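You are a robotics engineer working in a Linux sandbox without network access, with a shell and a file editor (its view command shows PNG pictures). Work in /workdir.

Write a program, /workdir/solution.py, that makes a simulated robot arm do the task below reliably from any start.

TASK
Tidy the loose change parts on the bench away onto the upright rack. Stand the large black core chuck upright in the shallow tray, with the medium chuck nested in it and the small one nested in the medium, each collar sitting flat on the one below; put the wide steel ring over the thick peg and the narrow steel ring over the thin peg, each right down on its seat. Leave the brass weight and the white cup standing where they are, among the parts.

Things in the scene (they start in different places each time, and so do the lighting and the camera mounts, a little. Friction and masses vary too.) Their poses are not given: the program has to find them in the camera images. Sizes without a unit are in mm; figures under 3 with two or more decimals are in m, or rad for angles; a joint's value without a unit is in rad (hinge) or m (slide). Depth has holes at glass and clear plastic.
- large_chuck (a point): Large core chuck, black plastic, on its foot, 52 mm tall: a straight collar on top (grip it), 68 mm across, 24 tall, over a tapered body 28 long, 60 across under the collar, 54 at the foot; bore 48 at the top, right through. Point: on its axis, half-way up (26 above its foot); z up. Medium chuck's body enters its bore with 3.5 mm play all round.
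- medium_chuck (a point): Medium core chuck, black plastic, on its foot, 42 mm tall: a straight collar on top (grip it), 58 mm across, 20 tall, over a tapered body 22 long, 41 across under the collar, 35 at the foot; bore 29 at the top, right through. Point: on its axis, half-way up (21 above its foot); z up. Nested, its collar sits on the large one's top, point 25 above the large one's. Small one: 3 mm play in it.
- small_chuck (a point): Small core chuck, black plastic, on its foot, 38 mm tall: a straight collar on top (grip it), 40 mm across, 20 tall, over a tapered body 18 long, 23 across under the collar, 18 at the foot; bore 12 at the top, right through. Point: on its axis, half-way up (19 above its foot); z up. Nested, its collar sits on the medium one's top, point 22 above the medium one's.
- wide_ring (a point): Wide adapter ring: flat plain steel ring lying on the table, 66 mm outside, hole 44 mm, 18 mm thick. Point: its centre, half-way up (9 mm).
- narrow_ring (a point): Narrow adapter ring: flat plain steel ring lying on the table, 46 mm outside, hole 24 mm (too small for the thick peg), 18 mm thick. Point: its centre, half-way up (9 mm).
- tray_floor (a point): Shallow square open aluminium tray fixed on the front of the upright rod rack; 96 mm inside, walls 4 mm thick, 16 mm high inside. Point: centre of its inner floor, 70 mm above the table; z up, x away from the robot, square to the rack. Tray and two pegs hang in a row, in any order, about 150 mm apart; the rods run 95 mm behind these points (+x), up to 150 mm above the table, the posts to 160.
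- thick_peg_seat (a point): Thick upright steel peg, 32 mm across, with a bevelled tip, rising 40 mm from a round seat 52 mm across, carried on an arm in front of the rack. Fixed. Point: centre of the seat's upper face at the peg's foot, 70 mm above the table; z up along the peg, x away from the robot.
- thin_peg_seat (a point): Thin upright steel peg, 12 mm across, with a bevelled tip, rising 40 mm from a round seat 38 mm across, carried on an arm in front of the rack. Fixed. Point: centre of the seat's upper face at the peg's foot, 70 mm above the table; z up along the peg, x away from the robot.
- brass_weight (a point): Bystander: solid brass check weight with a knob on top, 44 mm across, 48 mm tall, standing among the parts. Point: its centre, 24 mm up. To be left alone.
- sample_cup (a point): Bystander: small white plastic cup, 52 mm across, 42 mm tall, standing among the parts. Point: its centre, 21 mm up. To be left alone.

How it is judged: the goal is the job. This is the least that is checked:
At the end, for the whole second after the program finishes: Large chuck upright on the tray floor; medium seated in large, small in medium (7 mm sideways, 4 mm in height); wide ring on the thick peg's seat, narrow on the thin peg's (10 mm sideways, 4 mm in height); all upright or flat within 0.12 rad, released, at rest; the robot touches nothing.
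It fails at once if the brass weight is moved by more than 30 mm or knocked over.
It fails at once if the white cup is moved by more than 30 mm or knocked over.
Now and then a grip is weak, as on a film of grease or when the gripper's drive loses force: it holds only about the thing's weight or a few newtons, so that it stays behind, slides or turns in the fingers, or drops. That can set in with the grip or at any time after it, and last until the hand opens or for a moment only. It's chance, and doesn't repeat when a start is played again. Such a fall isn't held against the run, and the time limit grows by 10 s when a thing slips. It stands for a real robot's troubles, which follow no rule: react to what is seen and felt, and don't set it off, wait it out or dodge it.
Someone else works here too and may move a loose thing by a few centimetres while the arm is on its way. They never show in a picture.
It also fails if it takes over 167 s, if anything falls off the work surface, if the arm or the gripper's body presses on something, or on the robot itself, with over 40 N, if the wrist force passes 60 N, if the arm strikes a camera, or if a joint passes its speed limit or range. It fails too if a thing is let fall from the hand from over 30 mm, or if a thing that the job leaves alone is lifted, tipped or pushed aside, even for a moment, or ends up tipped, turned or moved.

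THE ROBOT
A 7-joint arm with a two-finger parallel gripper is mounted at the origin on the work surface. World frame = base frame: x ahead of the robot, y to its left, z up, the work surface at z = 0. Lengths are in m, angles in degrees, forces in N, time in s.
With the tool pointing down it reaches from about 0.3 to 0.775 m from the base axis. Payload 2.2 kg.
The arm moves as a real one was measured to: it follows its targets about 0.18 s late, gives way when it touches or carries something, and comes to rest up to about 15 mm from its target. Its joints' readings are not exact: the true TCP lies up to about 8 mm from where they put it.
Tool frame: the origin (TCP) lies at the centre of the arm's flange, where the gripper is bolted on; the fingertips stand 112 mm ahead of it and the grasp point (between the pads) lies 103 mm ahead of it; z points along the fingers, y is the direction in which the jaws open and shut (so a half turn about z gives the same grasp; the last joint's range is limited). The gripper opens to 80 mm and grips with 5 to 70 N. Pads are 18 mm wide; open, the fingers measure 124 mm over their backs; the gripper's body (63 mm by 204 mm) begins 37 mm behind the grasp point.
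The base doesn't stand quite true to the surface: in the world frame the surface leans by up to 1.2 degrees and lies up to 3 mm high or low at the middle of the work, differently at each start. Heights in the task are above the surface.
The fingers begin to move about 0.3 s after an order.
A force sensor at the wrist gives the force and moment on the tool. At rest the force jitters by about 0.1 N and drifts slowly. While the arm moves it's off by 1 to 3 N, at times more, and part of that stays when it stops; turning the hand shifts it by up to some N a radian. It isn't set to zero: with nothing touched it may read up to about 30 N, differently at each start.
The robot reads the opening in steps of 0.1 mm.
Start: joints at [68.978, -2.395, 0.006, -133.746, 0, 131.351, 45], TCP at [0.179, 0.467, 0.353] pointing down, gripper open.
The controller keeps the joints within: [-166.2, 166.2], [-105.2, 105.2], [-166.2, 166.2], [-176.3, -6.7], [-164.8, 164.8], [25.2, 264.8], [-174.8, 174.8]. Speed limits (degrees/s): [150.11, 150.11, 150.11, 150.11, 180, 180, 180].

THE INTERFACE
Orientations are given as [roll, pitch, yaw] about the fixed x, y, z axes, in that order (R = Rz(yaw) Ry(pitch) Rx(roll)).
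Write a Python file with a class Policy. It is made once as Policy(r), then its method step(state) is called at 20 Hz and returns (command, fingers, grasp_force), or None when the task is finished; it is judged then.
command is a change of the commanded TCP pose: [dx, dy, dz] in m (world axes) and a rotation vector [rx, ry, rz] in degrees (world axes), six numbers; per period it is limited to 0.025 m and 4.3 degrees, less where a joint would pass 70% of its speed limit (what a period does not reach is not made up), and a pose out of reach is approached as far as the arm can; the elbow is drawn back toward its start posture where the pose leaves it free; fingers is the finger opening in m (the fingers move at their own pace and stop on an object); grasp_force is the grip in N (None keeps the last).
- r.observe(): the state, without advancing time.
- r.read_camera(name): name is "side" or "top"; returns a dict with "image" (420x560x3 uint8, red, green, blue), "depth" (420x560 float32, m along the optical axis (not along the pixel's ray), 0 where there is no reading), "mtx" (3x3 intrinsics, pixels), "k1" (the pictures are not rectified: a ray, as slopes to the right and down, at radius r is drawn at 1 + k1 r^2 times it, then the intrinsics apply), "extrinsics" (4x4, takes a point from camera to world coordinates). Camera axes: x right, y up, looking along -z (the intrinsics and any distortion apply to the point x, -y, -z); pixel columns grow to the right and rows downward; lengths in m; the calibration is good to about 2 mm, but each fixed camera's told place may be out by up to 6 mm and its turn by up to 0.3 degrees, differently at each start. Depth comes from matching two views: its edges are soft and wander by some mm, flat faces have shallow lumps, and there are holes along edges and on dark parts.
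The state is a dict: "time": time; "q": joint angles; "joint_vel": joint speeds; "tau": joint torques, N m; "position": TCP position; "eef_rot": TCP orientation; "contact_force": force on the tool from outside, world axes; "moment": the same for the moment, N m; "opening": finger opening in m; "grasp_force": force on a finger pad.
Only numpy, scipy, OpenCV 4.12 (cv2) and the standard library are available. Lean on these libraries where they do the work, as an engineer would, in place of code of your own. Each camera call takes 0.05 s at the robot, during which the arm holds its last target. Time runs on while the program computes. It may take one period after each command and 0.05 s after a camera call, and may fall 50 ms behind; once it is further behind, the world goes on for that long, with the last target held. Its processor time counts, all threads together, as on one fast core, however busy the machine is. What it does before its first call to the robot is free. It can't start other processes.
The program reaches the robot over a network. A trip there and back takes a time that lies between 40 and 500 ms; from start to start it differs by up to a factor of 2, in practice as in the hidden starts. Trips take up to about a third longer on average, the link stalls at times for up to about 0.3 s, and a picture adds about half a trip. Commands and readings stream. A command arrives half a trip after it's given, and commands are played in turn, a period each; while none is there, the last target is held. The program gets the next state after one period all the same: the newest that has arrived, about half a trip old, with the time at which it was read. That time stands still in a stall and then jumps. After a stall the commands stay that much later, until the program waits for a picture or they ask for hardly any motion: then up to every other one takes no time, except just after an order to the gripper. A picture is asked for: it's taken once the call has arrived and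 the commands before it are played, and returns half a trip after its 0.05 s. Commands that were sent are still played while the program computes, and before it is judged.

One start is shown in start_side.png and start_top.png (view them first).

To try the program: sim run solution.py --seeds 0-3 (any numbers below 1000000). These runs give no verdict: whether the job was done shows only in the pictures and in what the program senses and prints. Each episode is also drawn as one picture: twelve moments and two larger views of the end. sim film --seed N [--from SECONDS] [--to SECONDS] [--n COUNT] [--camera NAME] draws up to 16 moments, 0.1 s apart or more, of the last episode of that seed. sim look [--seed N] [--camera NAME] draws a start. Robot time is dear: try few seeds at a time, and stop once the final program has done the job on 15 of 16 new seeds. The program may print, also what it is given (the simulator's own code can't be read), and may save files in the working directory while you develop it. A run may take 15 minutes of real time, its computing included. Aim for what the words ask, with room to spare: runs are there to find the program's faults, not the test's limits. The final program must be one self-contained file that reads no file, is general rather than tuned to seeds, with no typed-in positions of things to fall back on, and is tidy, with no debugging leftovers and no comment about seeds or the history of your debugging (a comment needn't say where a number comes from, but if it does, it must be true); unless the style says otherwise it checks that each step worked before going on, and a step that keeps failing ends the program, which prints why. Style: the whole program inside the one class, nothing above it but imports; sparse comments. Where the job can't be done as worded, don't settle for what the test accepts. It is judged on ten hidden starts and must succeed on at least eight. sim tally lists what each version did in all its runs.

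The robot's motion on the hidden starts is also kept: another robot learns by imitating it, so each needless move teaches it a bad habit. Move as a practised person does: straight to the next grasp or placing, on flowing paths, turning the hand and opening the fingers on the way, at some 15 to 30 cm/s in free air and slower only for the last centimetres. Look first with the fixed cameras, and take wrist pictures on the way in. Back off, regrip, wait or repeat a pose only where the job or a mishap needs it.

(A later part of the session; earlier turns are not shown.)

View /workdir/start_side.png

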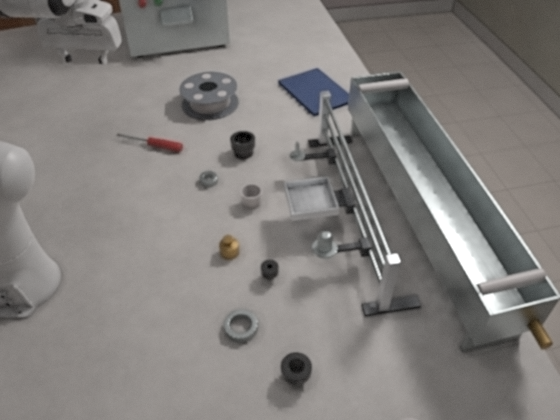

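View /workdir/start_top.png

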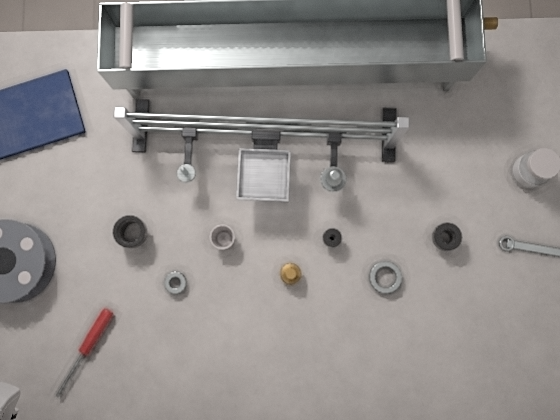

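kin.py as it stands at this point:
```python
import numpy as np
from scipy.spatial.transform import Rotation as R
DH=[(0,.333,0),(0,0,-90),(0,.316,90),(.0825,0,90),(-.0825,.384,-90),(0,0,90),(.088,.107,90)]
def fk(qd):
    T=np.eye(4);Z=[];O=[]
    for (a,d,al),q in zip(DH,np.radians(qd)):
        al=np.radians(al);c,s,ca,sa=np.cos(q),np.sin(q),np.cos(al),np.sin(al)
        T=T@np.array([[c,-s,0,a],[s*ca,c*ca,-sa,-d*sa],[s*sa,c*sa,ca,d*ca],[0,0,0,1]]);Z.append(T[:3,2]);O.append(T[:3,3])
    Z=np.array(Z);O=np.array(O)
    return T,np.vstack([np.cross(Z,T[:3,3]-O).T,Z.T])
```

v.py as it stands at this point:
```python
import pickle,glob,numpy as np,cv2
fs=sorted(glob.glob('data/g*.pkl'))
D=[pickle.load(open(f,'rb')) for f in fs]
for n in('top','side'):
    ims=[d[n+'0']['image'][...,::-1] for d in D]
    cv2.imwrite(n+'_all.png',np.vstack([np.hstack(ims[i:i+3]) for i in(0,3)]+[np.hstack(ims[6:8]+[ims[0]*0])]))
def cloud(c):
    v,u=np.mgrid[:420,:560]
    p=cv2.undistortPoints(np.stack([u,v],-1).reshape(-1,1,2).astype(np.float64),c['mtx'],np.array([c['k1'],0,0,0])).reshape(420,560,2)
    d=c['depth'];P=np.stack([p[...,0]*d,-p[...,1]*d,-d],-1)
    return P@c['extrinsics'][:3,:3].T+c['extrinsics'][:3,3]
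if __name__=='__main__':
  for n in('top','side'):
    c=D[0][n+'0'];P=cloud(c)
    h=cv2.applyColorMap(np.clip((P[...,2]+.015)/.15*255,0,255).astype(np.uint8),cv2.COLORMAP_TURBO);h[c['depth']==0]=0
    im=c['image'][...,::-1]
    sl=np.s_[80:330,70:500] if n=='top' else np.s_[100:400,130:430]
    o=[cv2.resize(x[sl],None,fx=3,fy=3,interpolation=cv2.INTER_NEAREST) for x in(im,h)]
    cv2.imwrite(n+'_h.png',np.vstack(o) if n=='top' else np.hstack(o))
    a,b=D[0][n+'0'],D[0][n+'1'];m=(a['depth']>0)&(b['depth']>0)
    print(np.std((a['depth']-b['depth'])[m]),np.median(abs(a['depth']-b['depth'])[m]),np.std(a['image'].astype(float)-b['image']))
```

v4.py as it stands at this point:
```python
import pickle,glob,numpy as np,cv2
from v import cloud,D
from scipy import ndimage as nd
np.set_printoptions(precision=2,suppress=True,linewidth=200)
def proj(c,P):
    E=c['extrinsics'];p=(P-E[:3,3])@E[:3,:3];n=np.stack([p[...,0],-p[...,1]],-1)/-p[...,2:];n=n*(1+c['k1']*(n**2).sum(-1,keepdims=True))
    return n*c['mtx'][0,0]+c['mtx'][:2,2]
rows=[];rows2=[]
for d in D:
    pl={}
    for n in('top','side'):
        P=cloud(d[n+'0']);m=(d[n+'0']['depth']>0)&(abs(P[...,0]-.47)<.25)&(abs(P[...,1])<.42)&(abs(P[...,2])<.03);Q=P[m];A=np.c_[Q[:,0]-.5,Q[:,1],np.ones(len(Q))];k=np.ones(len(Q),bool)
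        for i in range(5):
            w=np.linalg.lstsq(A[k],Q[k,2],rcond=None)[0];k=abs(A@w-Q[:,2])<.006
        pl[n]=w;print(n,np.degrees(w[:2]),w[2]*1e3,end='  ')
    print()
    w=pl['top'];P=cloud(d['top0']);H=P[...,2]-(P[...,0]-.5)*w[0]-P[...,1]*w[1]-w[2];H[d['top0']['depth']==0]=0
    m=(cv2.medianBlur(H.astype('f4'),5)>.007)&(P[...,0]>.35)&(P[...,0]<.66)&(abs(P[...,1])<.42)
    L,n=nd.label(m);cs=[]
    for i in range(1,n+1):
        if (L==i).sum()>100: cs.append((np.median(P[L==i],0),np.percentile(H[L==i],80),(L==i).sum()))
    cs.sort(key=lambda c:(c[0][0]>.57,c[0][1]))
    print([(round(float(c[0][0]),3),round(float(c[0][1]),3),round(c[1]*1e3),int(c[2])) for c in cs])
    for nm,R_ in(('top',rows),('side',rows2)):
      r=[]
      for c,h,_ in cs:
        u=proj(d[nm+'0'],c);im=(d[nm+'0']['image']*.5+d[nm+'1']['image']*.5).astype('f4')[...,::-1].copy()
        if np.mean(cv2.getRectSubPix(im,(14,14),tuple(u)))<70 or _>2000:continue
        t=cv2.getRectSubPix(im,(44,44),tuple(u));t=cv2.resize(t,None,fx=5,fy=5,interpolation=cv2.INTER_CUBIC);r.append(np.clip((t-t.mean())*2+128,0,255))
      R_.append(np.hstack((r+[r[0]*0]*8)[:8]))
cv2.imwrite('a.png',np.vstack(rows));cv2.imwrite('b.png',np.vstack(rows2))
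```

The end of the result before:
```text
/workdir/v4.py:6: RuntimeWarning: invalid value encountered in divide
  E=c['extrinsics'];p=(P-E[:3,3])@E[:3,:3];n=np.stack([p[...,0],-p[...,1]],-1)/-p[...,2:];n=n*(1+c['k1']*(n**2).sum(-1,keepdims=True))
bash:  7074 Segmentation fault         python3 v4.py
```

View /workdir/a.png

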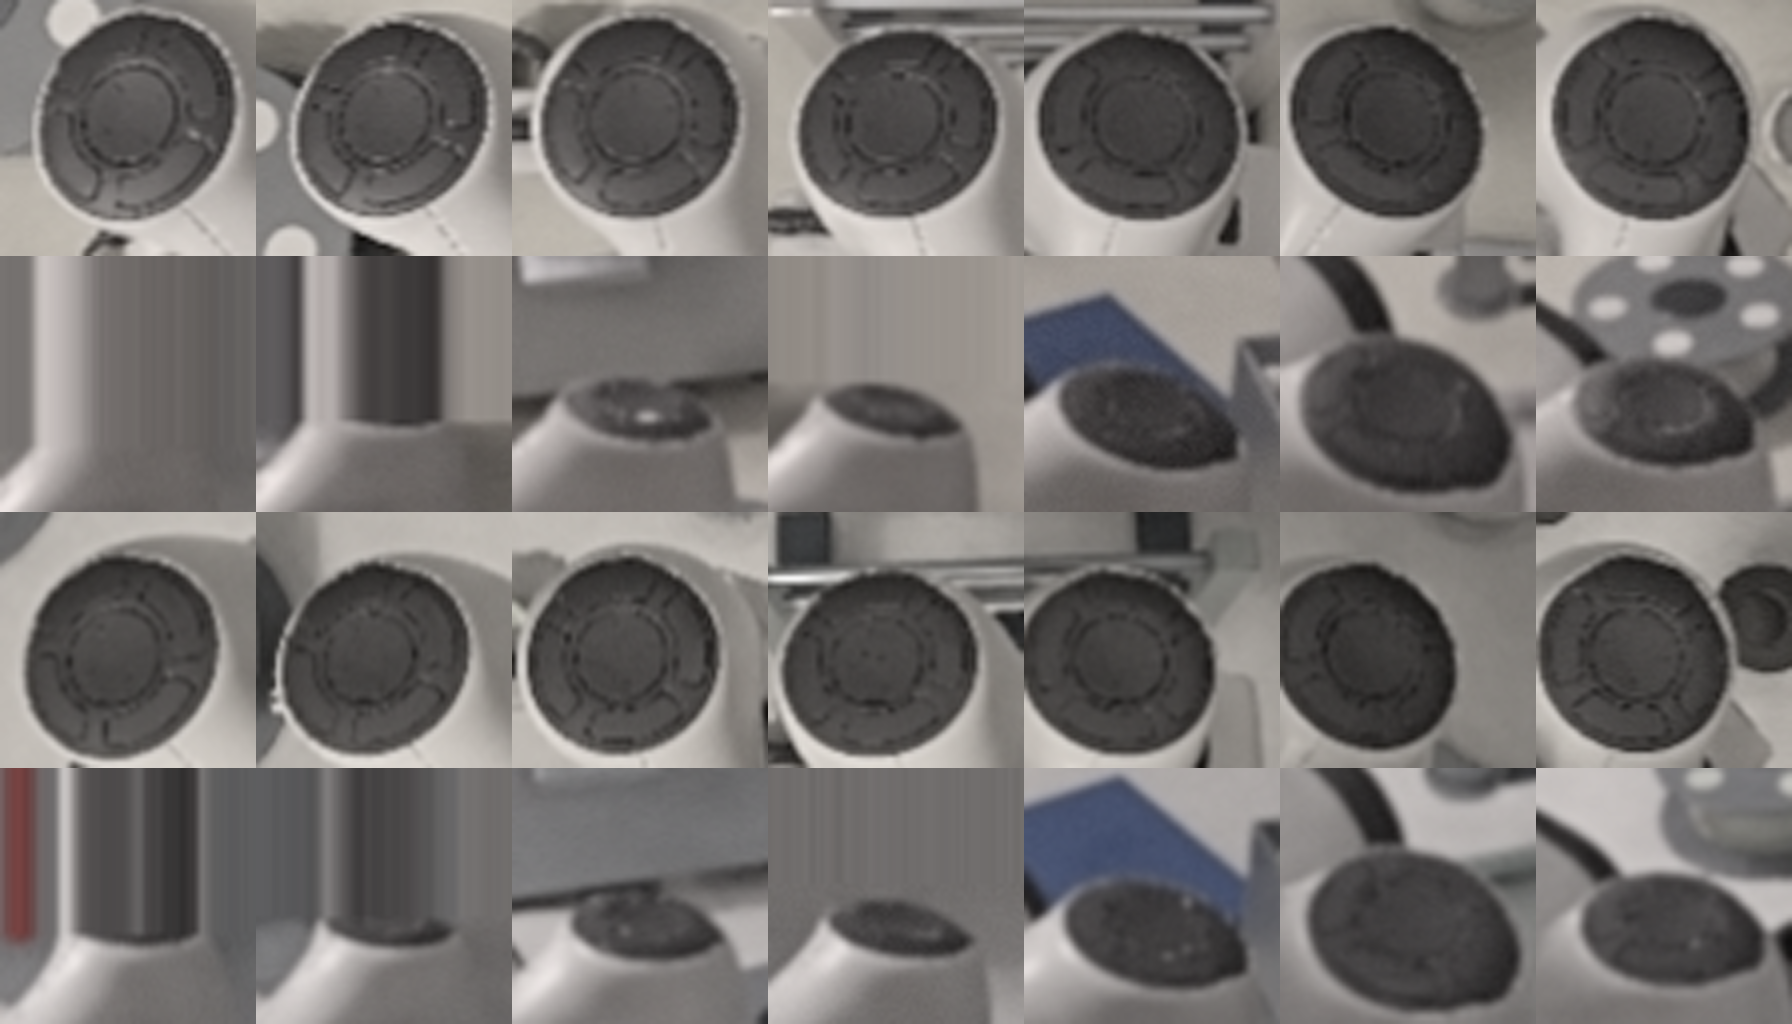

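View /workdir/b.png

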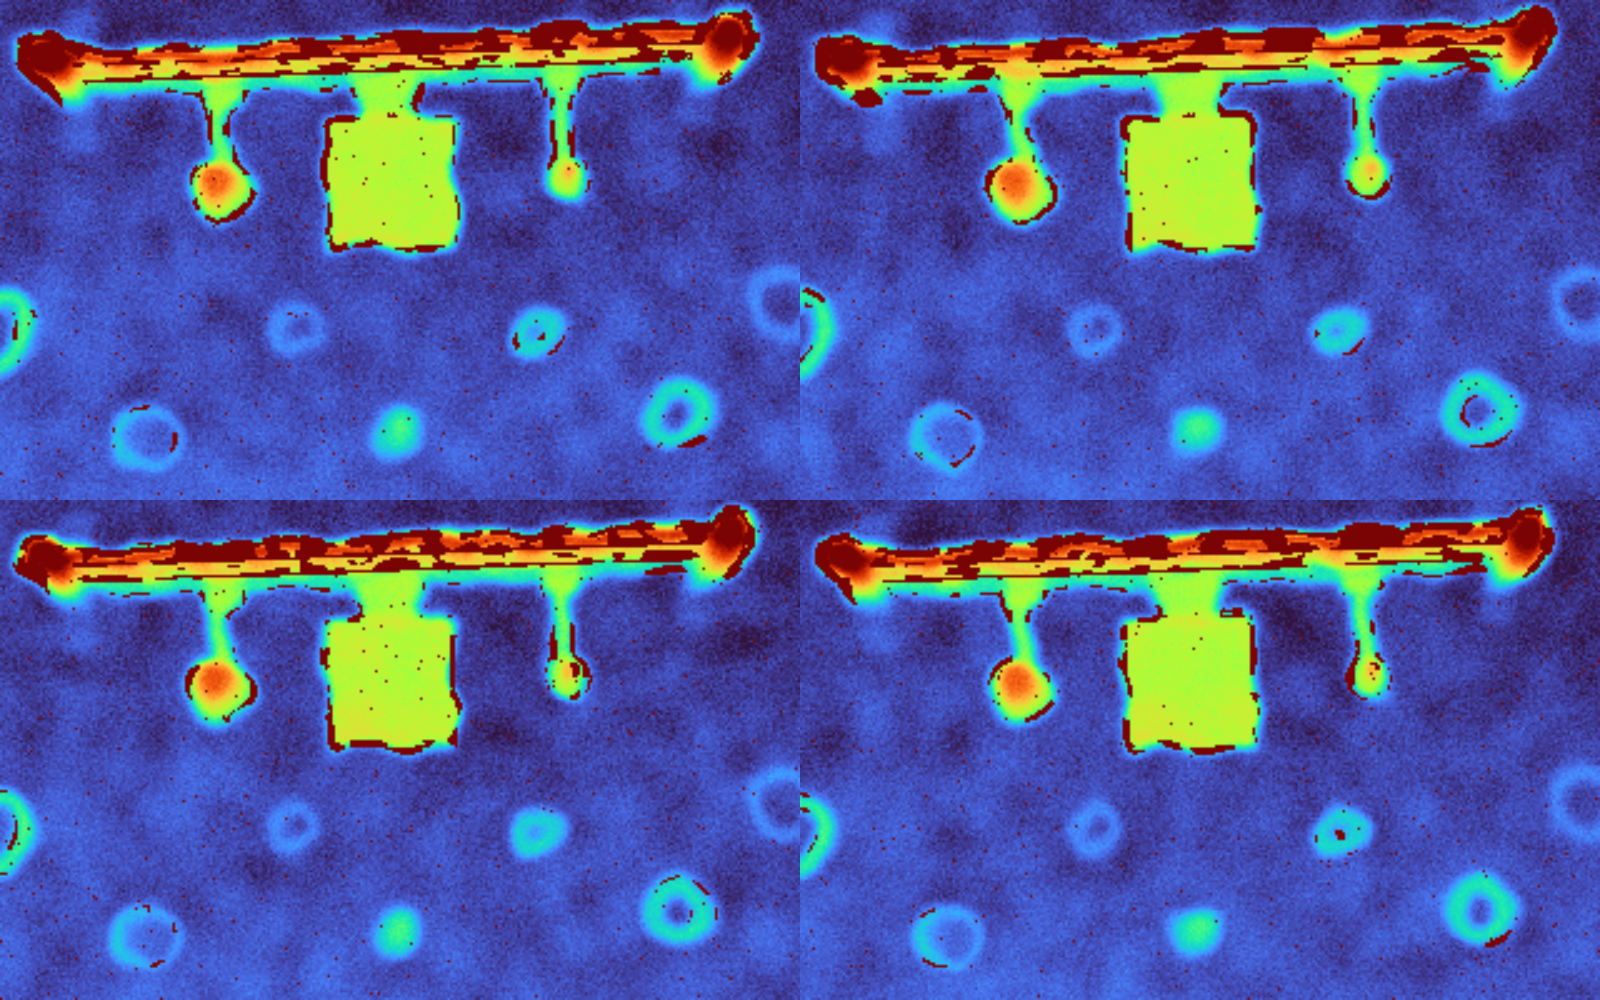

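```bash
cd /workdir; sed -i "s/&(abs(P\[...,1\])<.42)$/\&(abs(P[...,1])<.42)\&(d['top0']['depth']>0)/" v4.py; python3 v4.py
```

```text
top [1.15 0.1 ] 8.862885577748354  side [1.24 0.08] -5.640717432419046  
[(0.535, -0.33, 34, 380), (0.428, -0.207, 39, 458), (0.523, -0.11, 20, 493), (0.434, -0.002, 34, 668), (0.536, 0.089, 14, 531), (0.435, 0.214, 15, 315), (0.512, 0.325, 41, 922), (0.647, -0.168, 102, 378), (0.632, -0.022, 72, 1396)]
top [0.4  0.79] 6.478562900245027  side [0.53 0.92] -3.3745760282258623  
[(0.524, -0.317, 14, 574), (0.442, -0.219, 36, 441), (0.538, -0.105, 13, 210), (0.446, 0.005, 20, 518), (0.533, 0.118, 38, 818), (0.448, 0.232, 35, 763), (0.526, 0.327, 33, 382), (0.367, 0.39, 24, 291), (0.647, -0.125, 96, 346), (0.655, 0.033, 69, 132), (0.632, 0.179, 73, 1505)]
top [0.01 0.72] 7.010598948848238  side [-0.35  0.88] 1.349353383875092  
[(0.533, -0.333, 34, 406), (0.434, -0.239, 22, 639), (0.537, -0.107, 14, 359), (0.455, -0.012, 36, 434), (0.531, 0.127, 35, 718), (0.455, 0.236, 40, 960), (0.533, 0.321, 14, 581), (0.651, -0.153, 82, 166), (0.632, 0.004, 74, 1319), (0.649, 0.157, 93, 407)]
top [-1.    0.25] -2.5419748683404997  side [-1.09 -0.18] 4.272208020325581  
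[(0.54, -0.316, 15, 591), (0.446, -0.217, 35, 704), (0.516, -0.102, 32, 384), (0.432, 0.017, 37, 436), (0.522, 0.108, 14, 277), (0.428, 0.238, 20, 447), (0.526, 0.356, 42, 1009), (0.638, -0.127, 73, 300), (0.622, 0.015, 72, 1922), (0.633, 0.158, 98, 471)]
top [-0.84 -0.17] -2.2362714263933707  side [-0.71 -0.04] 2.6703411527919116  
[(0.523, -0.33, 14, 350), (0.44, -0.205, 41, 462), (0.533, -0.1, 36, 678), (0.438, 0.006, 32, 372), (0.532, 0.112, 39, 824), (0.442, 0.219, 16, 721), (0.54, 0.344, 25, 565), (0.358, 0.356, 22, 123), (0.628, -0.173, 73, 1652), (0.646, -0.026, 72, 200), (0.645, 0.127, 105, 326)]
top [-0.02  1.02] -5.523484926229626  side [0.15 1.17] -2.7790845001680418  
[(0.53, -0.325, 42, 880), (0.446, -0.229, 16, 438), (0.527, -0.113, 20, 427), (0.437, 0.008, 33, 305), (0.515, 0.124, 39, 435), (0.428, 0.218, 37, 769), (0.532, 0.34, 14, 518), (0.624, -0.141, 97, 493), (0.621, 0.001, 74, 1853), (0.641, 0.155, 76, 274)]
top [0.75 0.86] 1.212335987352605  side [0.54 0.87] 2.7335126866245982  
[(0.513, -0.334, 35, 521), (0.433, -0.238, 40, 816), (0.536, -0.104, 15, 417), (0.437, -0.007, 35, 741), (0.537, 0.105, 14, 502), (0.435, 0.241, 21, 557), (0.522, 0.336, 41, 475), (0.356, 0.39, 23, 104), (0.626, -0.198, 73, 1747), (0.633, -0.051, 99, 479), (0.637, 0.104, 75, 317)]
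top [-0.8  -0.04] 4.691364619871334  side [-0.6   0.15] 3.3278655357347047  
[(0.531, -0.327, 41, 555), (0.441, -0.237, 16, 598), (0.512, -0.119, 35, 368), (0.429, 0.004, 13, 268), (0.536, 0.095, 37, 745), (0.446, 0.228, 20, 484), (0.523, 0.33, 36, 665), (0.364, 0.376, 24, 205), (0.638, -0.152, 101, 545), (0.624, -0.012, 74, 1764), (0.645, 0.147, 79, 212)]
[ WARN:0@2.503] global loadsave.cpp:1063 imwrite_ Unsupported depth image for selected encoder is fallbacked to CV_8U.
```

View /workdir/a.png

View /workdir/b.png

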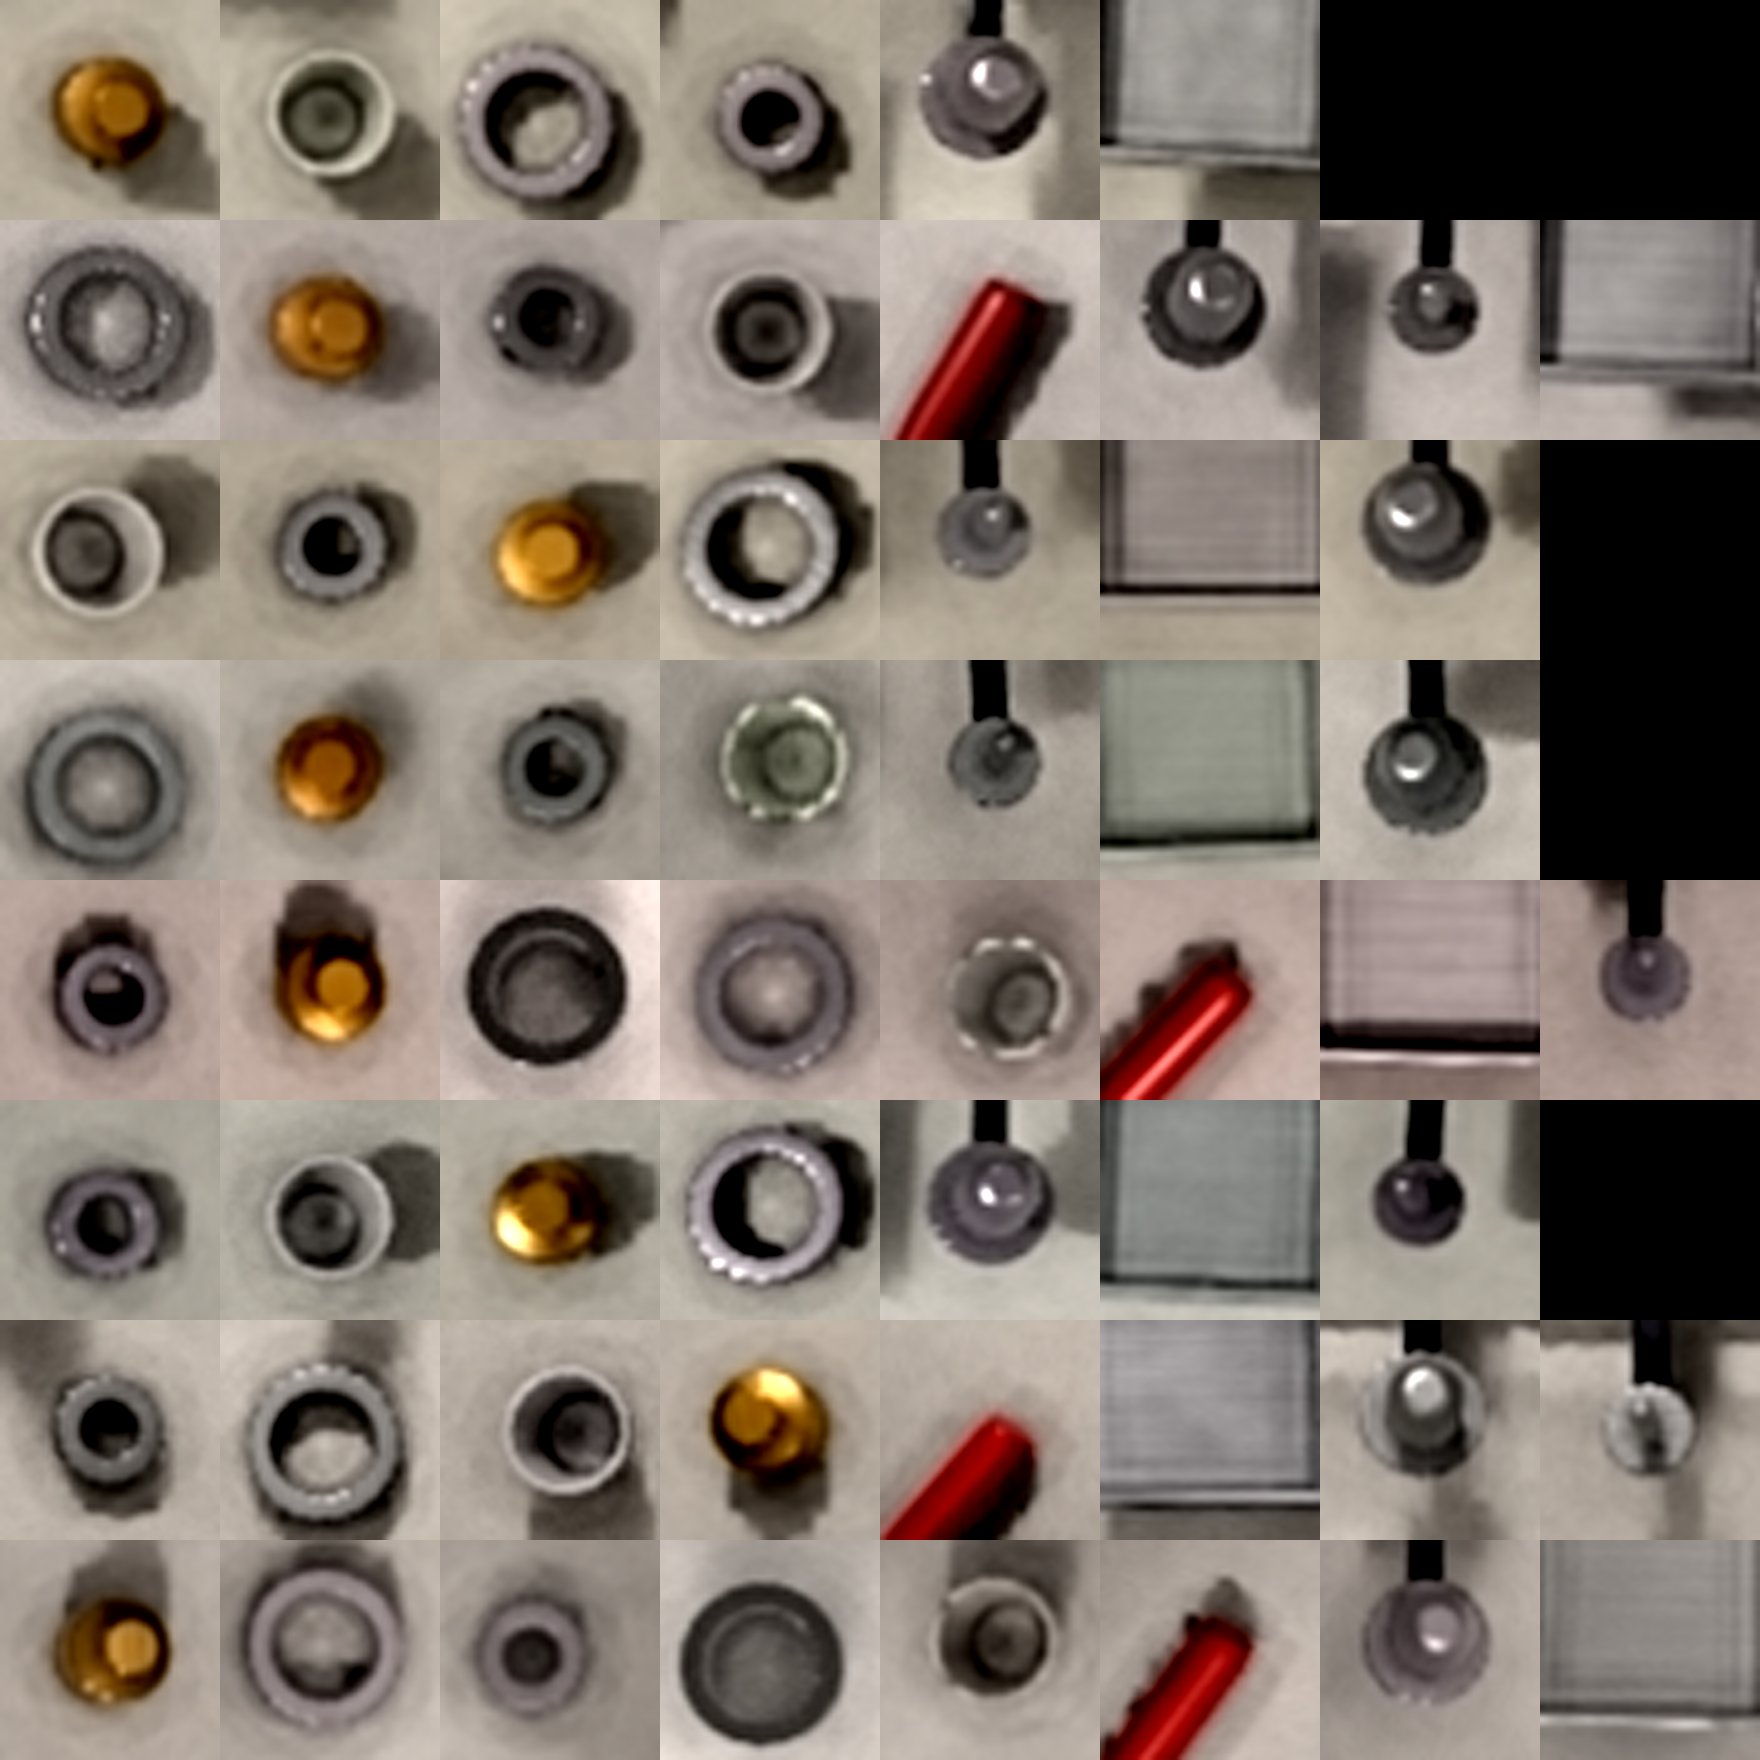

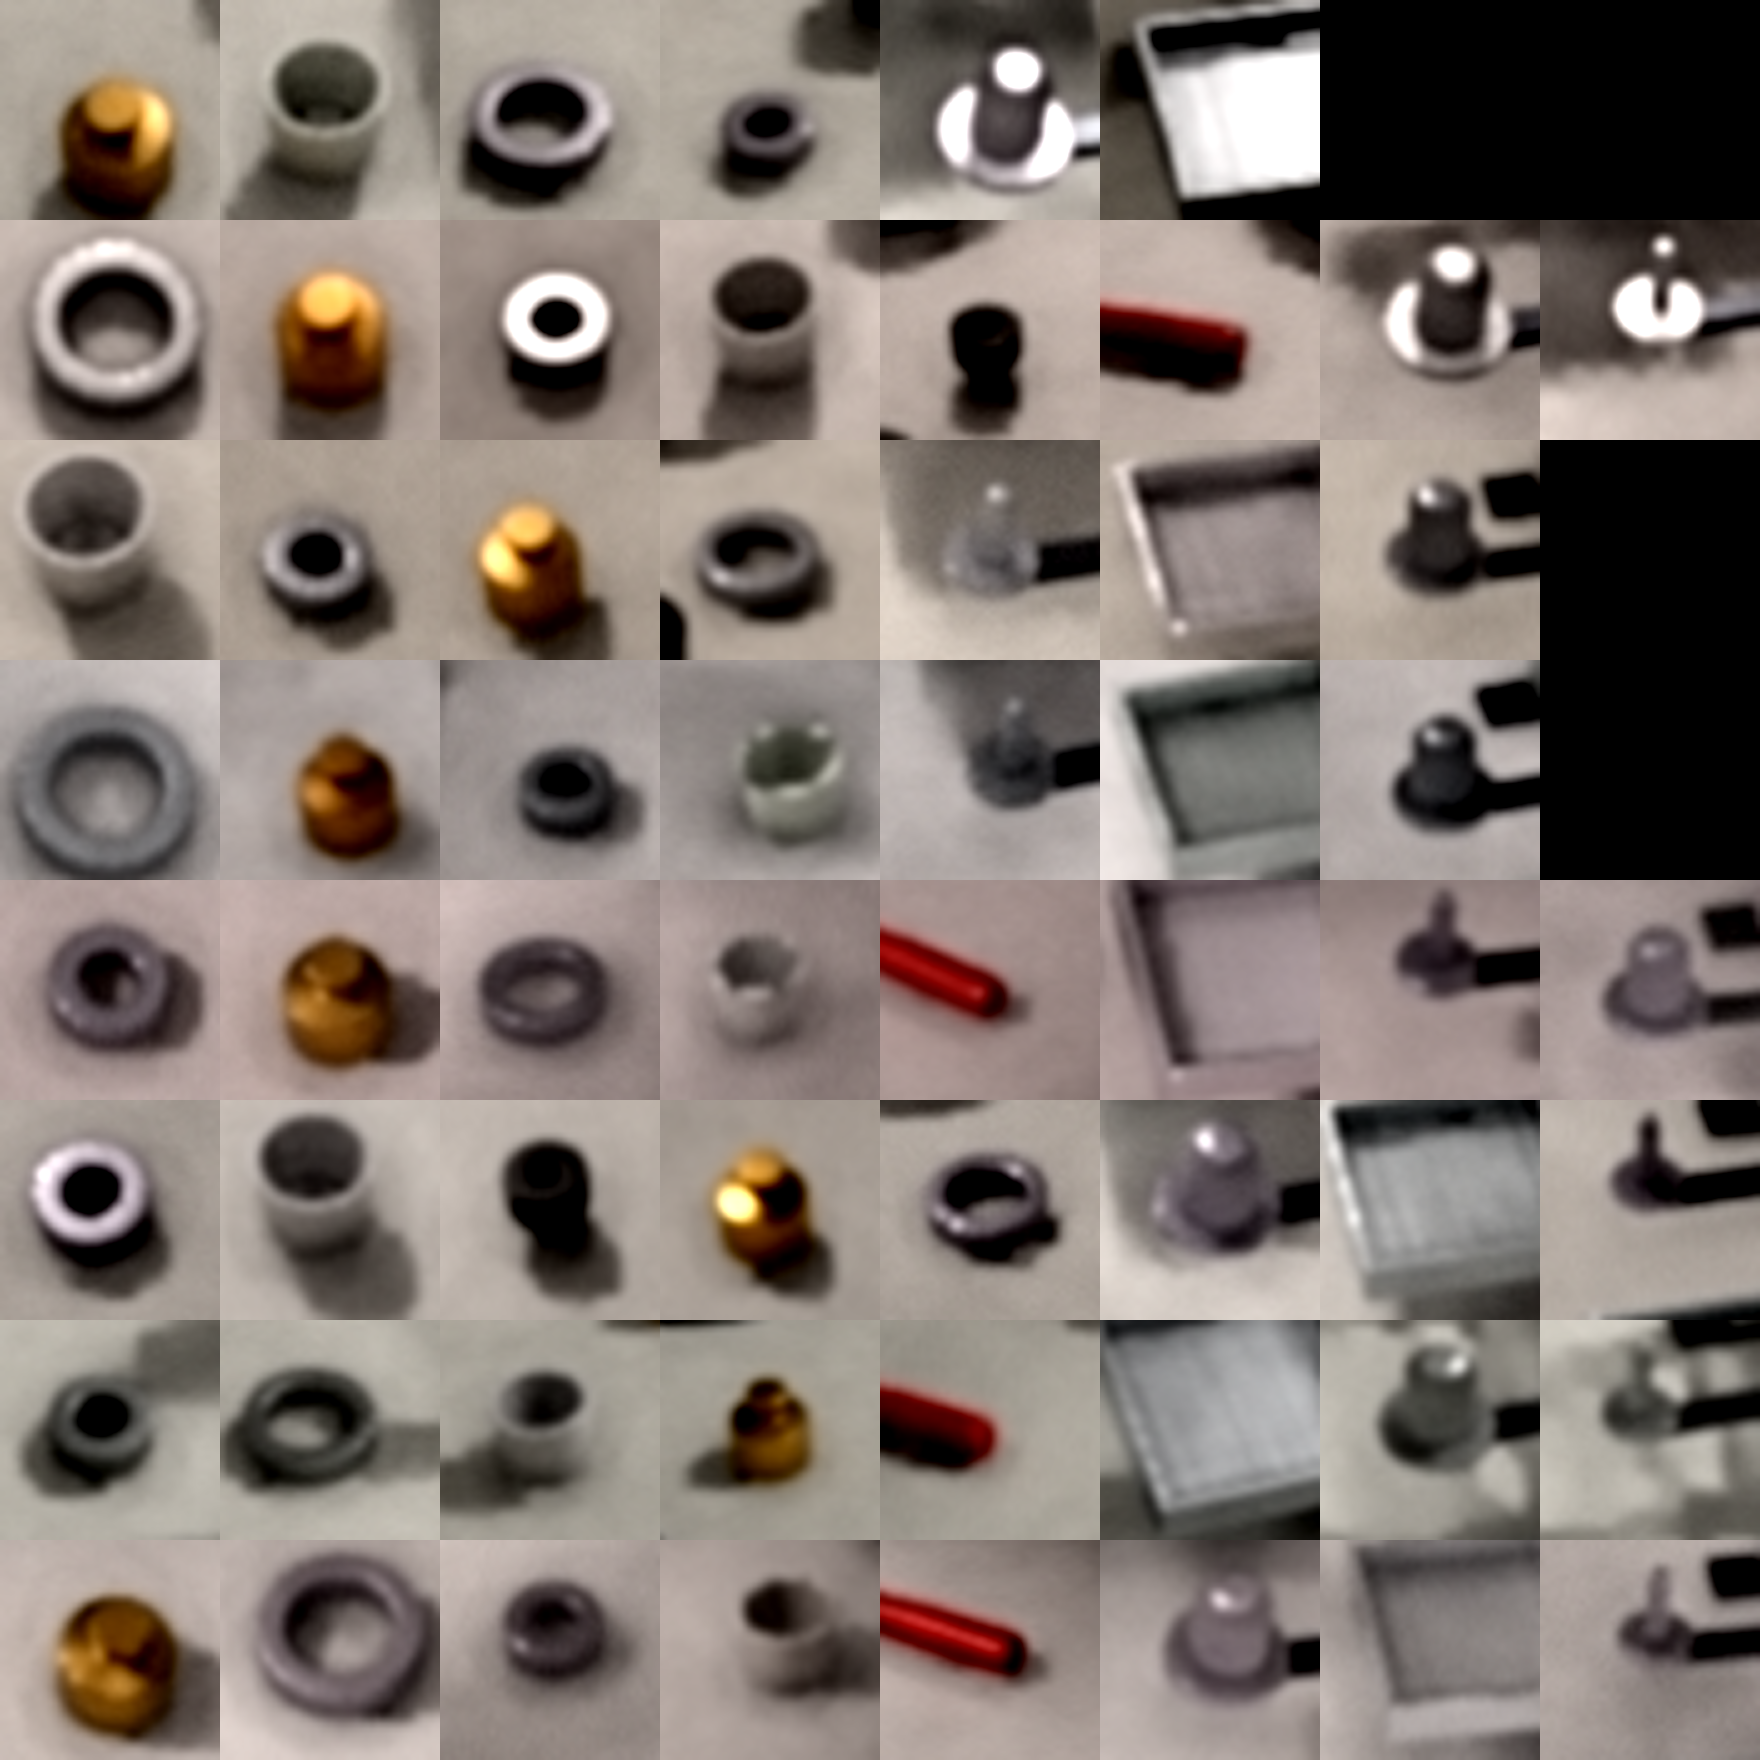

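```bash
cd /workdir; cat > fit2.py <<'E'
import pickle,numpy as np,cv2
from kin import *
np.set_printoptions(precision=2,suppress=True,linewidth=200)
log,pics=pickle.load(open('data/x0.pkl','rb'))
q0=np.array([68.978,-2.395,0.006,-133.746,0,131.351,45])
Q=np.array([l[0]['q'] for l in log]);V=np.array([l[0]['joint_vel'] for l in log])
def ik(k):
    q=q0.copy();out=[]
    T0=fk(q0)[0];off=T0[:3,3]-log[0][0]['position']
    for st,p,y,f in log:
        for it in range(3):
            T,J=fk(q);Rc=R.from_euler('xyz',[180,0,y],degrees=True)*R.from_euler('z',-45*sg,degrees=True).inv() if 0 else R.from_euler('xyz',[180,0,y],degrees=True)
            Rm=R.from_matrix(T[:3,:3])*Rf
            e=np.r_[p+off-T[:3,3],(Rc*Rm.inv()).as_rotvec()];Jp=np.linalg.pinv(J)
            q=q+np.degrees(Jp@e)+(k*(np.eye(7)-Jp@J)@(q0-q) if it==0 else 0)
        out.append(q)
    return np.array(out)
Rf=R.from_matrix(fk(log[0][0]['q'])[0][:3,:3]).inv()*R.from_euler('xyz',log[0][0]['eef_rot'],degrees=True);print(Rf.as_euler('xyz',degrees=True))
rest=[59,101,148,196,256,304,356,404,470,530,620,704]
best=[]
for k in(.005,.01,.015,.02,.03,.05,.1,.3):
    C=ik(k);e=(C-Q)[rest];print(k,abs(e).max(0),np.sqrt((e**2).mean()));best.append((np.sqrt((e**2).mean()),k))
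C=ik(min(best)[1]);
for i in rest:print(i,(C-Q)[i],V[i])
print(np.array([l[0]['tau'] for l in log])[rest])
E
python3 fit2.py
cat > cap.py <<'E'
import pickle,numpy as np,cv2
from kin import *
from v import cloud
np.set_printoptions(precision=1,suppress=True,linewidth=200)
def proj(c,P):
    E=c['extrinsics'];p=(P-E[:3,3])@E[:3,:3];n=np.stack([p[...,0],-p[...,1]],-1)/-p[...,2:];n=n*(1+c['k1']*(n**2).sum(-1,keepdims=True))
    return n*c['mtx'][0,0]+c['mtx'][:2,2]
from scipy.optimize import least_squares
from scipy.ndimage import map_coordinates
obs=[]
for k in(0,1):
  log,pics=pickle.load(open('data/x%d.pkl'%k,'rb'))
  for p in pics[6:20]:
    c=p['top'];q=p['st']['q'].copy();q[6]=0;T=fk(q)[0];u=proj(c,T[:3,3]-.195*T[:3,2])
    g=cv2.GaussianBlur(c['image'].mean(2),(0,0),.6);m=(g<95).astype('u1');m=cv2.morphologyEx(m,cv2.MORPH_CLOSE,np.ones((2,2)));m=cv2.morphologyEx(m,cv2.MORPH_OPEN,cv2.getStructuringElement(2,(15,15)))
    n,L=cv2.connectedComponents(m);m=L==L[int(u[1]),int(u[0])];ys,xs=np.nonzero(m);u=np.array([xs.mean(),ys.mean()])
    a=np.linspace(0,2*np.pi,72,endpoint=False);d=np.c_[np.cos(a),np.sin(a)];r=np.arange(18,31,.1)
    S=u+r[None,:,None]*d[:,None];I=map_coordinates(g,[S[...,1],S[...,0]],order=3);G=np.gradient(np.log(I),axis=1);e=u+r[G.argmax(1)][:,None]*d
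    P=cloud(c);yy,xx=np.mgrid[:420,:560];mm=(np.hypot(xx-u[0],yy-u[1])<14)&(c['depth']>0)
    loc=(P[mm]-T[:3,3])@T[:3,:3];w=np.linalg.lstsq(np.c_[loc[:,:2]-loc[:,:2].mean(0),np.ones(len(loc))],loc[:,2],rcond=None)[0]
    print(k,loc.mean(0)*1e3,np.degrees(np.arctan(w[:2])))
    obs.append((k,c,T,e,np.median(c['depth'][mm])))
pickle.dump(obs,open('data/cap.pkl','wb'))
def res(x,show=False):
    tilt=x[0];out=[]
    Rt=R.from_euler('y',tilt).as_matrix()
    for i,(k,c,T,e,dd) in enumerate(obs):
        E=c['extrinsics'];n=cv2.undistortPoints(e[:,None],c['mtx'],np.array([c['k1'],0,0,0]))[:,0];ray=np.c_[n[:,0],-n[:,1],-np.ones(len(n))]@E[:3,:3].T@T[:3,:3]@Rt
        o=((E[:3,3]-T[:3,3])@T[:3,:3]-[x[7+2*i],x[8+2*i],-.192+x[5]*k])@Rt
        p=o+ray*(-o[2]/ray[:,2:]);a=np.arctan2(p[:,1],p[:,0])
        out.append(np.hypot(p[:,0],p[:,1])-x[1]-x[2]*np.cos(2*a)-x[3]*np.cos(3*a)-x[4]*np.cos(4*a))
    return np.hstack(out)*1e3
x=least_squares(res,np.r_[0,.034,np.zeros(5+2*len(obs))],loss='soft_l1',f_scale=.3,x_scale=.001).x
print(np.degrees(x[0]),x[1:6]*1e3,np.median(abs(res(x))));print(x[7:].reshape(-1,2)*1e3)
E
python3 cap.py
```

```text
[  0.   0. -45.]
0.005 [39.88  4.4  40.43  4.47 47.72  2.76 35.2 ] 17.171746368446712
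0.01 [39.22  4.15 39.11  3.95 43.66  2.62 32.06] 16.312584010103823
0.015 [39.39  4.02 39.28  3.58 40.57  2.55 29.68] 15.881883731399666
0.02 [39.73  3.94 39.62  3.28 37.84  2.5  27.59] 15.619728818485584
0.03 [40.32  3.85 40.21  2.81 33.1   2.46 23.96] 15.332210253222458
0.05 [40.92  3.79 40.81  2.25 25.98  2.42 18.57] 15.128004025284522
0.1 [41.15  3.76 41.04  2.24 17.38  2.4  12.38] 15.02303081152199
0.3 [41.11  3.75 41.    2.24 16.46  2.4  12.38] 14.952737627393544
59 [ 6.75  1.5  -6.51  1.15  2.6   0.32 -0.66] [-3.15  0.06  3.22  0.04 -0.01 -0.01  0.14]
101 [ 11.55   2.13 -11.66   1.74   7.15  -1.5   -3.87] [-2.39 -0.09  2.42 -0.    0.05 -0.05  0.33]
148 [ 19.1   -1.41 -19.45  -1.63  -0.77   1.12  -1.28] [-2.78 -0.05  2.78 -0.12 -0.01  0.11  0.03]
196 [ 16.08   2.9  -17.79   2.07  11.97  -1.95  -8.88] [-0.92  0.05  1.05 -0.05  0.01  0.02 -0.01]
256 [ 18.55   3.75 -20.68   2.24  14.06  -2.4  -10.14] [-1.64  0.    1.67  0.   -0.05 -0.04  0.11]
304 [ 24.59   2.01 -25.32  -1.23  16.46  -0.46 -12.38] [-1.66 -0.04  1.61 -0.06  0.05  0.02 -0.02]
356 [ 41.11  -1.35 -41.    -1.58  -1.37   1.16   1.76] [-0.02  0.11 -0.05 -0.1  -0.06 -0.02 -0.1 ]
404 [ 33.91  -2.28 -36.65  -1.41  -9.83   0.59   5.48] [ 0.08 -0.01 -0.11 -0.05 -0.05 -0.09 -0.04]
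470 [ 35.86  -1.1  -37.32  -0.06  -7.45   0.16   5.23] [ 0.14 -0.11  0.07 -0.06  0.04  0.1   0.01]
530 [ 33.72  -2.18 -37.18  -1.3   -9.65   0.37   5.48] [ 0.08  0.08 -0.35 -0.01 -0.06 -0.1   0.  ]
620 [ 2.96  2.71  0.62  1.58 12.54  1.37 -8.48] [ 0.61  2.64 -0.55  0.72 -0.1   2.03  0.04]
704 [ 31.93  -1.68 -34.9   -0.83  -8.23  -0.33   4.36] [-0.01  0.01 -0.    0.02 -0.06  0.06 -0.07]
[[ -0.94 -29.17   0.3   19.6    0.92   2.65   0.51]
 [ -0.98 -35.84  -0.17  20.08   0.43   1.92   0.6 ]
 [ -1.13 -25.86   0.51  15.52  -0.45   2.72  -0.55]
 [ -1.22 -39.53   0.27  21.67   0.8    1.88  -0.41]
 [ -1.58 -39.33  -0.36  21.63   0.88   1.89  -0.35]
 [ -1.53 -38.77  -0.38  17.94   0.71   2.69  -0.35]
 [ -0.14 -25.87  -0.06  15.62  -0.46   2.7    0.58]
 [  0.31 -19.7    0.2   11.56   0.26   2.7   -0.51]
 [  0.42 -19.44   0.39  13.33   0.37   2.75  -0.08]
 [ -0.59 -19.65  -1.01  11.7    0.52   2.58  -0.3 ]
 [  0.47 -21.74  -0.59   8.74  -0.28   2.8    0.48]
 [ -1.11 -18.72   0.4   11.65   1.41   2.1   -0.53]]
0 [   3.5    5.3 -185.4] [ 9.3 -1.2]
0 [   3.     5.  -185.9] [ 9.6 -1.3]
0 [   2.5    6.5 -186.2] [ 7.4 -1.8]
0 [   2.3    7.  -186.8] [10.8 -1.8]
0 [   4.3    3.5 -185. ] [ 9.1 -1.1]
0 [   2.8    3.1 -185.4] [10.2  0.1]
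0 [   1.4    2.4 -186. ] [10.6  1.1]
0 [   1.4    2.5 -185.9] [12.   0.4]
0 [   0.1   -2.1 -185.7] [10.6  2.8]
0 [   0.    -1.9 -185.8] [ 8.7 -0.3]
0 [  -0.5   -4.  -185. ] [7.9 1. ]
0 [  -1.    -3.7 -186.2] [8.6 0.5]
0 [   1.3   -1.9 -185. ] [10.7 -0.5]
0 [   1.3   -2.  -185.5] [11.5  1.6]
1 [  -3.4   -6.6 -182.5] [ 7.4 -4.2]
1 [  -3.2   -6.5 -181.9] [ 7.1 -0. ]
1 [  -4.    -7.3 -181.6] [9.7 1.7]
1 [  -3.9   -7.2 -181.1] [7.9 0.6]
1 [  -5.    -6.7 -181. ] [13.  -3.1]
1 [  -4.9   -6.6 -181. ] [12.5 -2.2]
1 [  -5.5   -7.3 -179.9] [7.1 3.7]
1 [  -5.4   -7.4 -179.8] [7.4 3.9]
1 [  -7.8   -6.5 -178.5] [12.3  1.2]
1 [  -7.9   -6.1 -178.4] [13.1 -0.1]
1 [  -9.5   -4.9 -177.4] [10.3  1.5]
1 [  -9.2   -4.8 -177.5] [13.1  0.5]
1 [  -7.8   -5.7 -179.5] [7.7 0.5]
1 [  -7.9   -5.6 -178.9] [6.9 4.4]
-12.980155431314751 [33.3  0.6  0.3  0.2  4.2] 0.19243217038032123
[[  1.2   5. ]
 [  1.2   5.3]
 [  0.8   4. ]
 [  0.8   4.4]
 [  3.1   0.7]
 [  3.    0.8]
 [  0.4   1.3]
 [  0.4   1.5]
 [ -0.7  -4.6]
 [ -0.8  -4.4]
 [ -2.5  -7.7]
 [ -2.5  -7.4]
 [  1.8  -4.9]
 [  1.8  -4.9]
 [ -2.7  -5.7]
 [ -2.7  -5.5]
 [ -3.9  -6.5]
 [ -3.9  -6. ]
 [ -3.8  -7.4]
 [ -3.8  -7.2]
 [ -6.1  -7.5]
 [ -6.1  -7.3]
 [ -9.8  -9.5]
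 [ -9.8  -9.1]
 [-12.   -9.8]
 [-12.   -9.4]
 [ -7.2  -8.8]
 [ -7.2  -8.8]]
```

```bash
cd /workdir; sed -i 's/@(q0-q) if/@((q0-q)*MASK) if/; s/^def ik/MASK=np.array([0,0,1,0,0,0,0.])\ndef ik/' fit2.py; python3 fit2.py | head -22
```

```text
[  0.   0. -45.]
0.005 [23.65  3.02 23.53  2.13 18.94  2.   13.27] 9.386522934193474
0.01 [13.52  2.68 13.39  2.    8.15  1.55  6.61] 5.4441697394662745
0.015 [7.99 2.68 7.86 1.94 5.39 1.42 4.87] 3.5433928825507937
0.02 [4.81 2.68 5.12 1.91 4.42 1.42 3.77] 2.500787296630264
0.03 [4.31 2.68 5.02 1.88 4.33 1.42 2.52] 1.7142454816205923
0.05 [4.79 2.68 5.27 1.87 4.44 1.42 2.44] 1.9480788632011894
0.1 [7.28 2.68 7.38 1.86 4.36 1.42 2.86] 2.7101205277541607
0.3 [9.54 2.68 9.62 1.86 4.32 1.42 3.43] 3.184489048844578
59 [-0.54  1.24  0.71  1.13  0.66  0.38  0.73] [-3.15  0.06  3.22  0.04 -0.01 -0.01  0.14]
101 [ 0.69  1.15 -0.64  1.58  0.81 -1.01  0.43] [-2.39 -0.09  2.42 -0.    0.05 -0.05  0.33]
148 [ 0.4  -1.4  -0.74 -1.63 -0.71  1.12 -1.33] [-2.78 -0.05  2.78 -0.12 -0.01  0.11  0.03]
196 [ 0.44  1.28 -0.69  1.82  1.69 -1.11 -2.32] [-0.92  0.05  1.05 -0.05  0.01  0.02 -0.01]
256 [ 0.52  1.37 -0.89  1.88  1.92 -1.14 -2.43] [-1.64  0.    1.67  0.   -0.05 -0.04  0.11]
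304 [ 0.78 -1.09 -1.03 -1.73  1.86  1.15 -2.52] [-1.66 -0.04  1.61 -0.06  0.05  0.02 -0.02]
356 [ 1.71 -1.32 -1.58 -1.58 -1.24  1.16  1.66] [-0.02  0.11 -0.05 -0.1  -0.06 -0.02 -0.1 ]
404 [ 2.47 -1.67 -2.38 -1.54  0.01  0.81 -1.27] [ 0.08 -0.01 -0.11 -0.05 -0.05 -0.09 -0.04]
470 [ 4.31 -0.61 -3.79 -0.13 -0.33  0.28  0.32] [ 0.14 -0.11  0.07 -0.06  0.04  0.1   0.01]
530 [ 4.16 -1.57 -5.02 -1.42 -0.57  0.58 -0.75] [ 0.08  0.08 -0.35 -0.01 -0.06 -0.1   0.  ]
620 [ 1.82  2.68 -0.36  1.47  4.33  1.42 -2.36] [ 0.61  2.64 -0.55  0.72 -0.1   2.03  0.04]
704 [ 2.55 -1.07 -2.86 -0.96  1.02 -0.11 -1.98] [-0.01  0.01 -0.    0.02 -0.06  0.06 -0.07]
[[ -0.94 -29.17   0.3   19.6    0.92   2.65   0.51]
```

```bash
cd /workdir; cat > fit3.py <<'E'
import pickle,numpy as np
from kin import *
from scipy.optimize import least_squares
np.set_printoptions(precision=3,suppress=True,linewidth=200)
log,pics=pickle.load(open('data/x0.pkl','rb'))
t=np.array([l[0]['time'] for l in log]);V=np.radians([l[0]['joint_vel'] for l in log])
S=np.zeros_like(V);Q=np.radians([l[0]['q'] for l in log])
for i in range(1,len(V)):S[i]=np.clip(S[i-1]+(Q[i]-Q[i-1])/.0015,-1,1)
for lag in(2,3,4):
    E=[];JJ=[];I=[]
    for i in list(range(10,400))+list(range(570,635))+list(range(674,703)):
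        if abs(t[i]-t[i-6]-.3)>.04:continue
        st=log[i][0];_,p,y,_=log[i-lag]
        Rc=R.from_euler('xyz',[180,0,y],degrees=True);Rm=R.from_euler('xyz',st['eef_rot'],degrees=True)
        E.append(np.r_[p-st['position'],(Rc*Rm.inv()).as_rotvec()]);JJ.append(fk(st['q'])[1]);I.append(i)
    E=np.array(E);J=np.array(JJ);I=np.array(I);acc=(V[I+1]-V[I-1])/.1
    Kq=np.diag([40,30,50,25,35,25,10.]);Jt=J.transpose(0,2,1)
    def res(x):
        K=Jt@np.diag([x[0]*100]*3+[x[1]]*3)@J+Kq
        tq=x[2:9]*S[I]+x[9:16]*V[I]+(Jt@np.diag([x[16]]*3+[x[17]]*3)@J@V[I][...,None])[...,0]+x[18:25]*acc
        return (((J@np.linalg.solve(K,tq[...,None]))[...,0]-E)*[1,1,1,.2,.2,.1]).ravel()*1e3
    r=least_squares(res,np.r_[7,15,np.ones(7),4,6,5,5,3,2,1,37,2,np.zeros(7)],loss='soft_l1')
    print(lag,r.x[:2],r.x[2:9],r.x[9:18],r.x[18:],np.median(abs(r.fun.reshape(-1,6)),0),r.cost)
E
python3 fit3.py
```

```text
2 [ 3.588 13.914] [0.333 0.956 0.26  1.211 0.536 0.407 0.491] [18.468  8.628 16.115  9.783  9.22   4.061  1.779 46.333  3.374] [4.644 1.37  2.76  1.24  0.041 0.078 0.245] [1.068 0.847 0.892 0.72  0.476 0.455] 2932.369023630067
3 [ 4.792 18.113] [0.412 0.988 0.318 1.414 0.578 0.409 0.572] [15.893  8.266 12.227  8.665  8.833  2.967  1.313 48.844  3.474] [ 3.719  1.255  2.11   0.79  -0.054  0.001  0.121] [0.857 0.733 0.87  0.696 0.432 0.449] 2495.344248142598
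4 [ 5.967 21.661] [0.479 0.991 0.371 1.618 0.609 0.408 0.643] [12.412  8.069  7.593  7.192  8.429  1.87   0.904 40.835  2.993] [ 2.544  0.93   1.51   0.358 -0.158 -0.063 -0.002] [0.751 0.695 0.837 0.653 0.429 0.385] 2235.1906115893307
```

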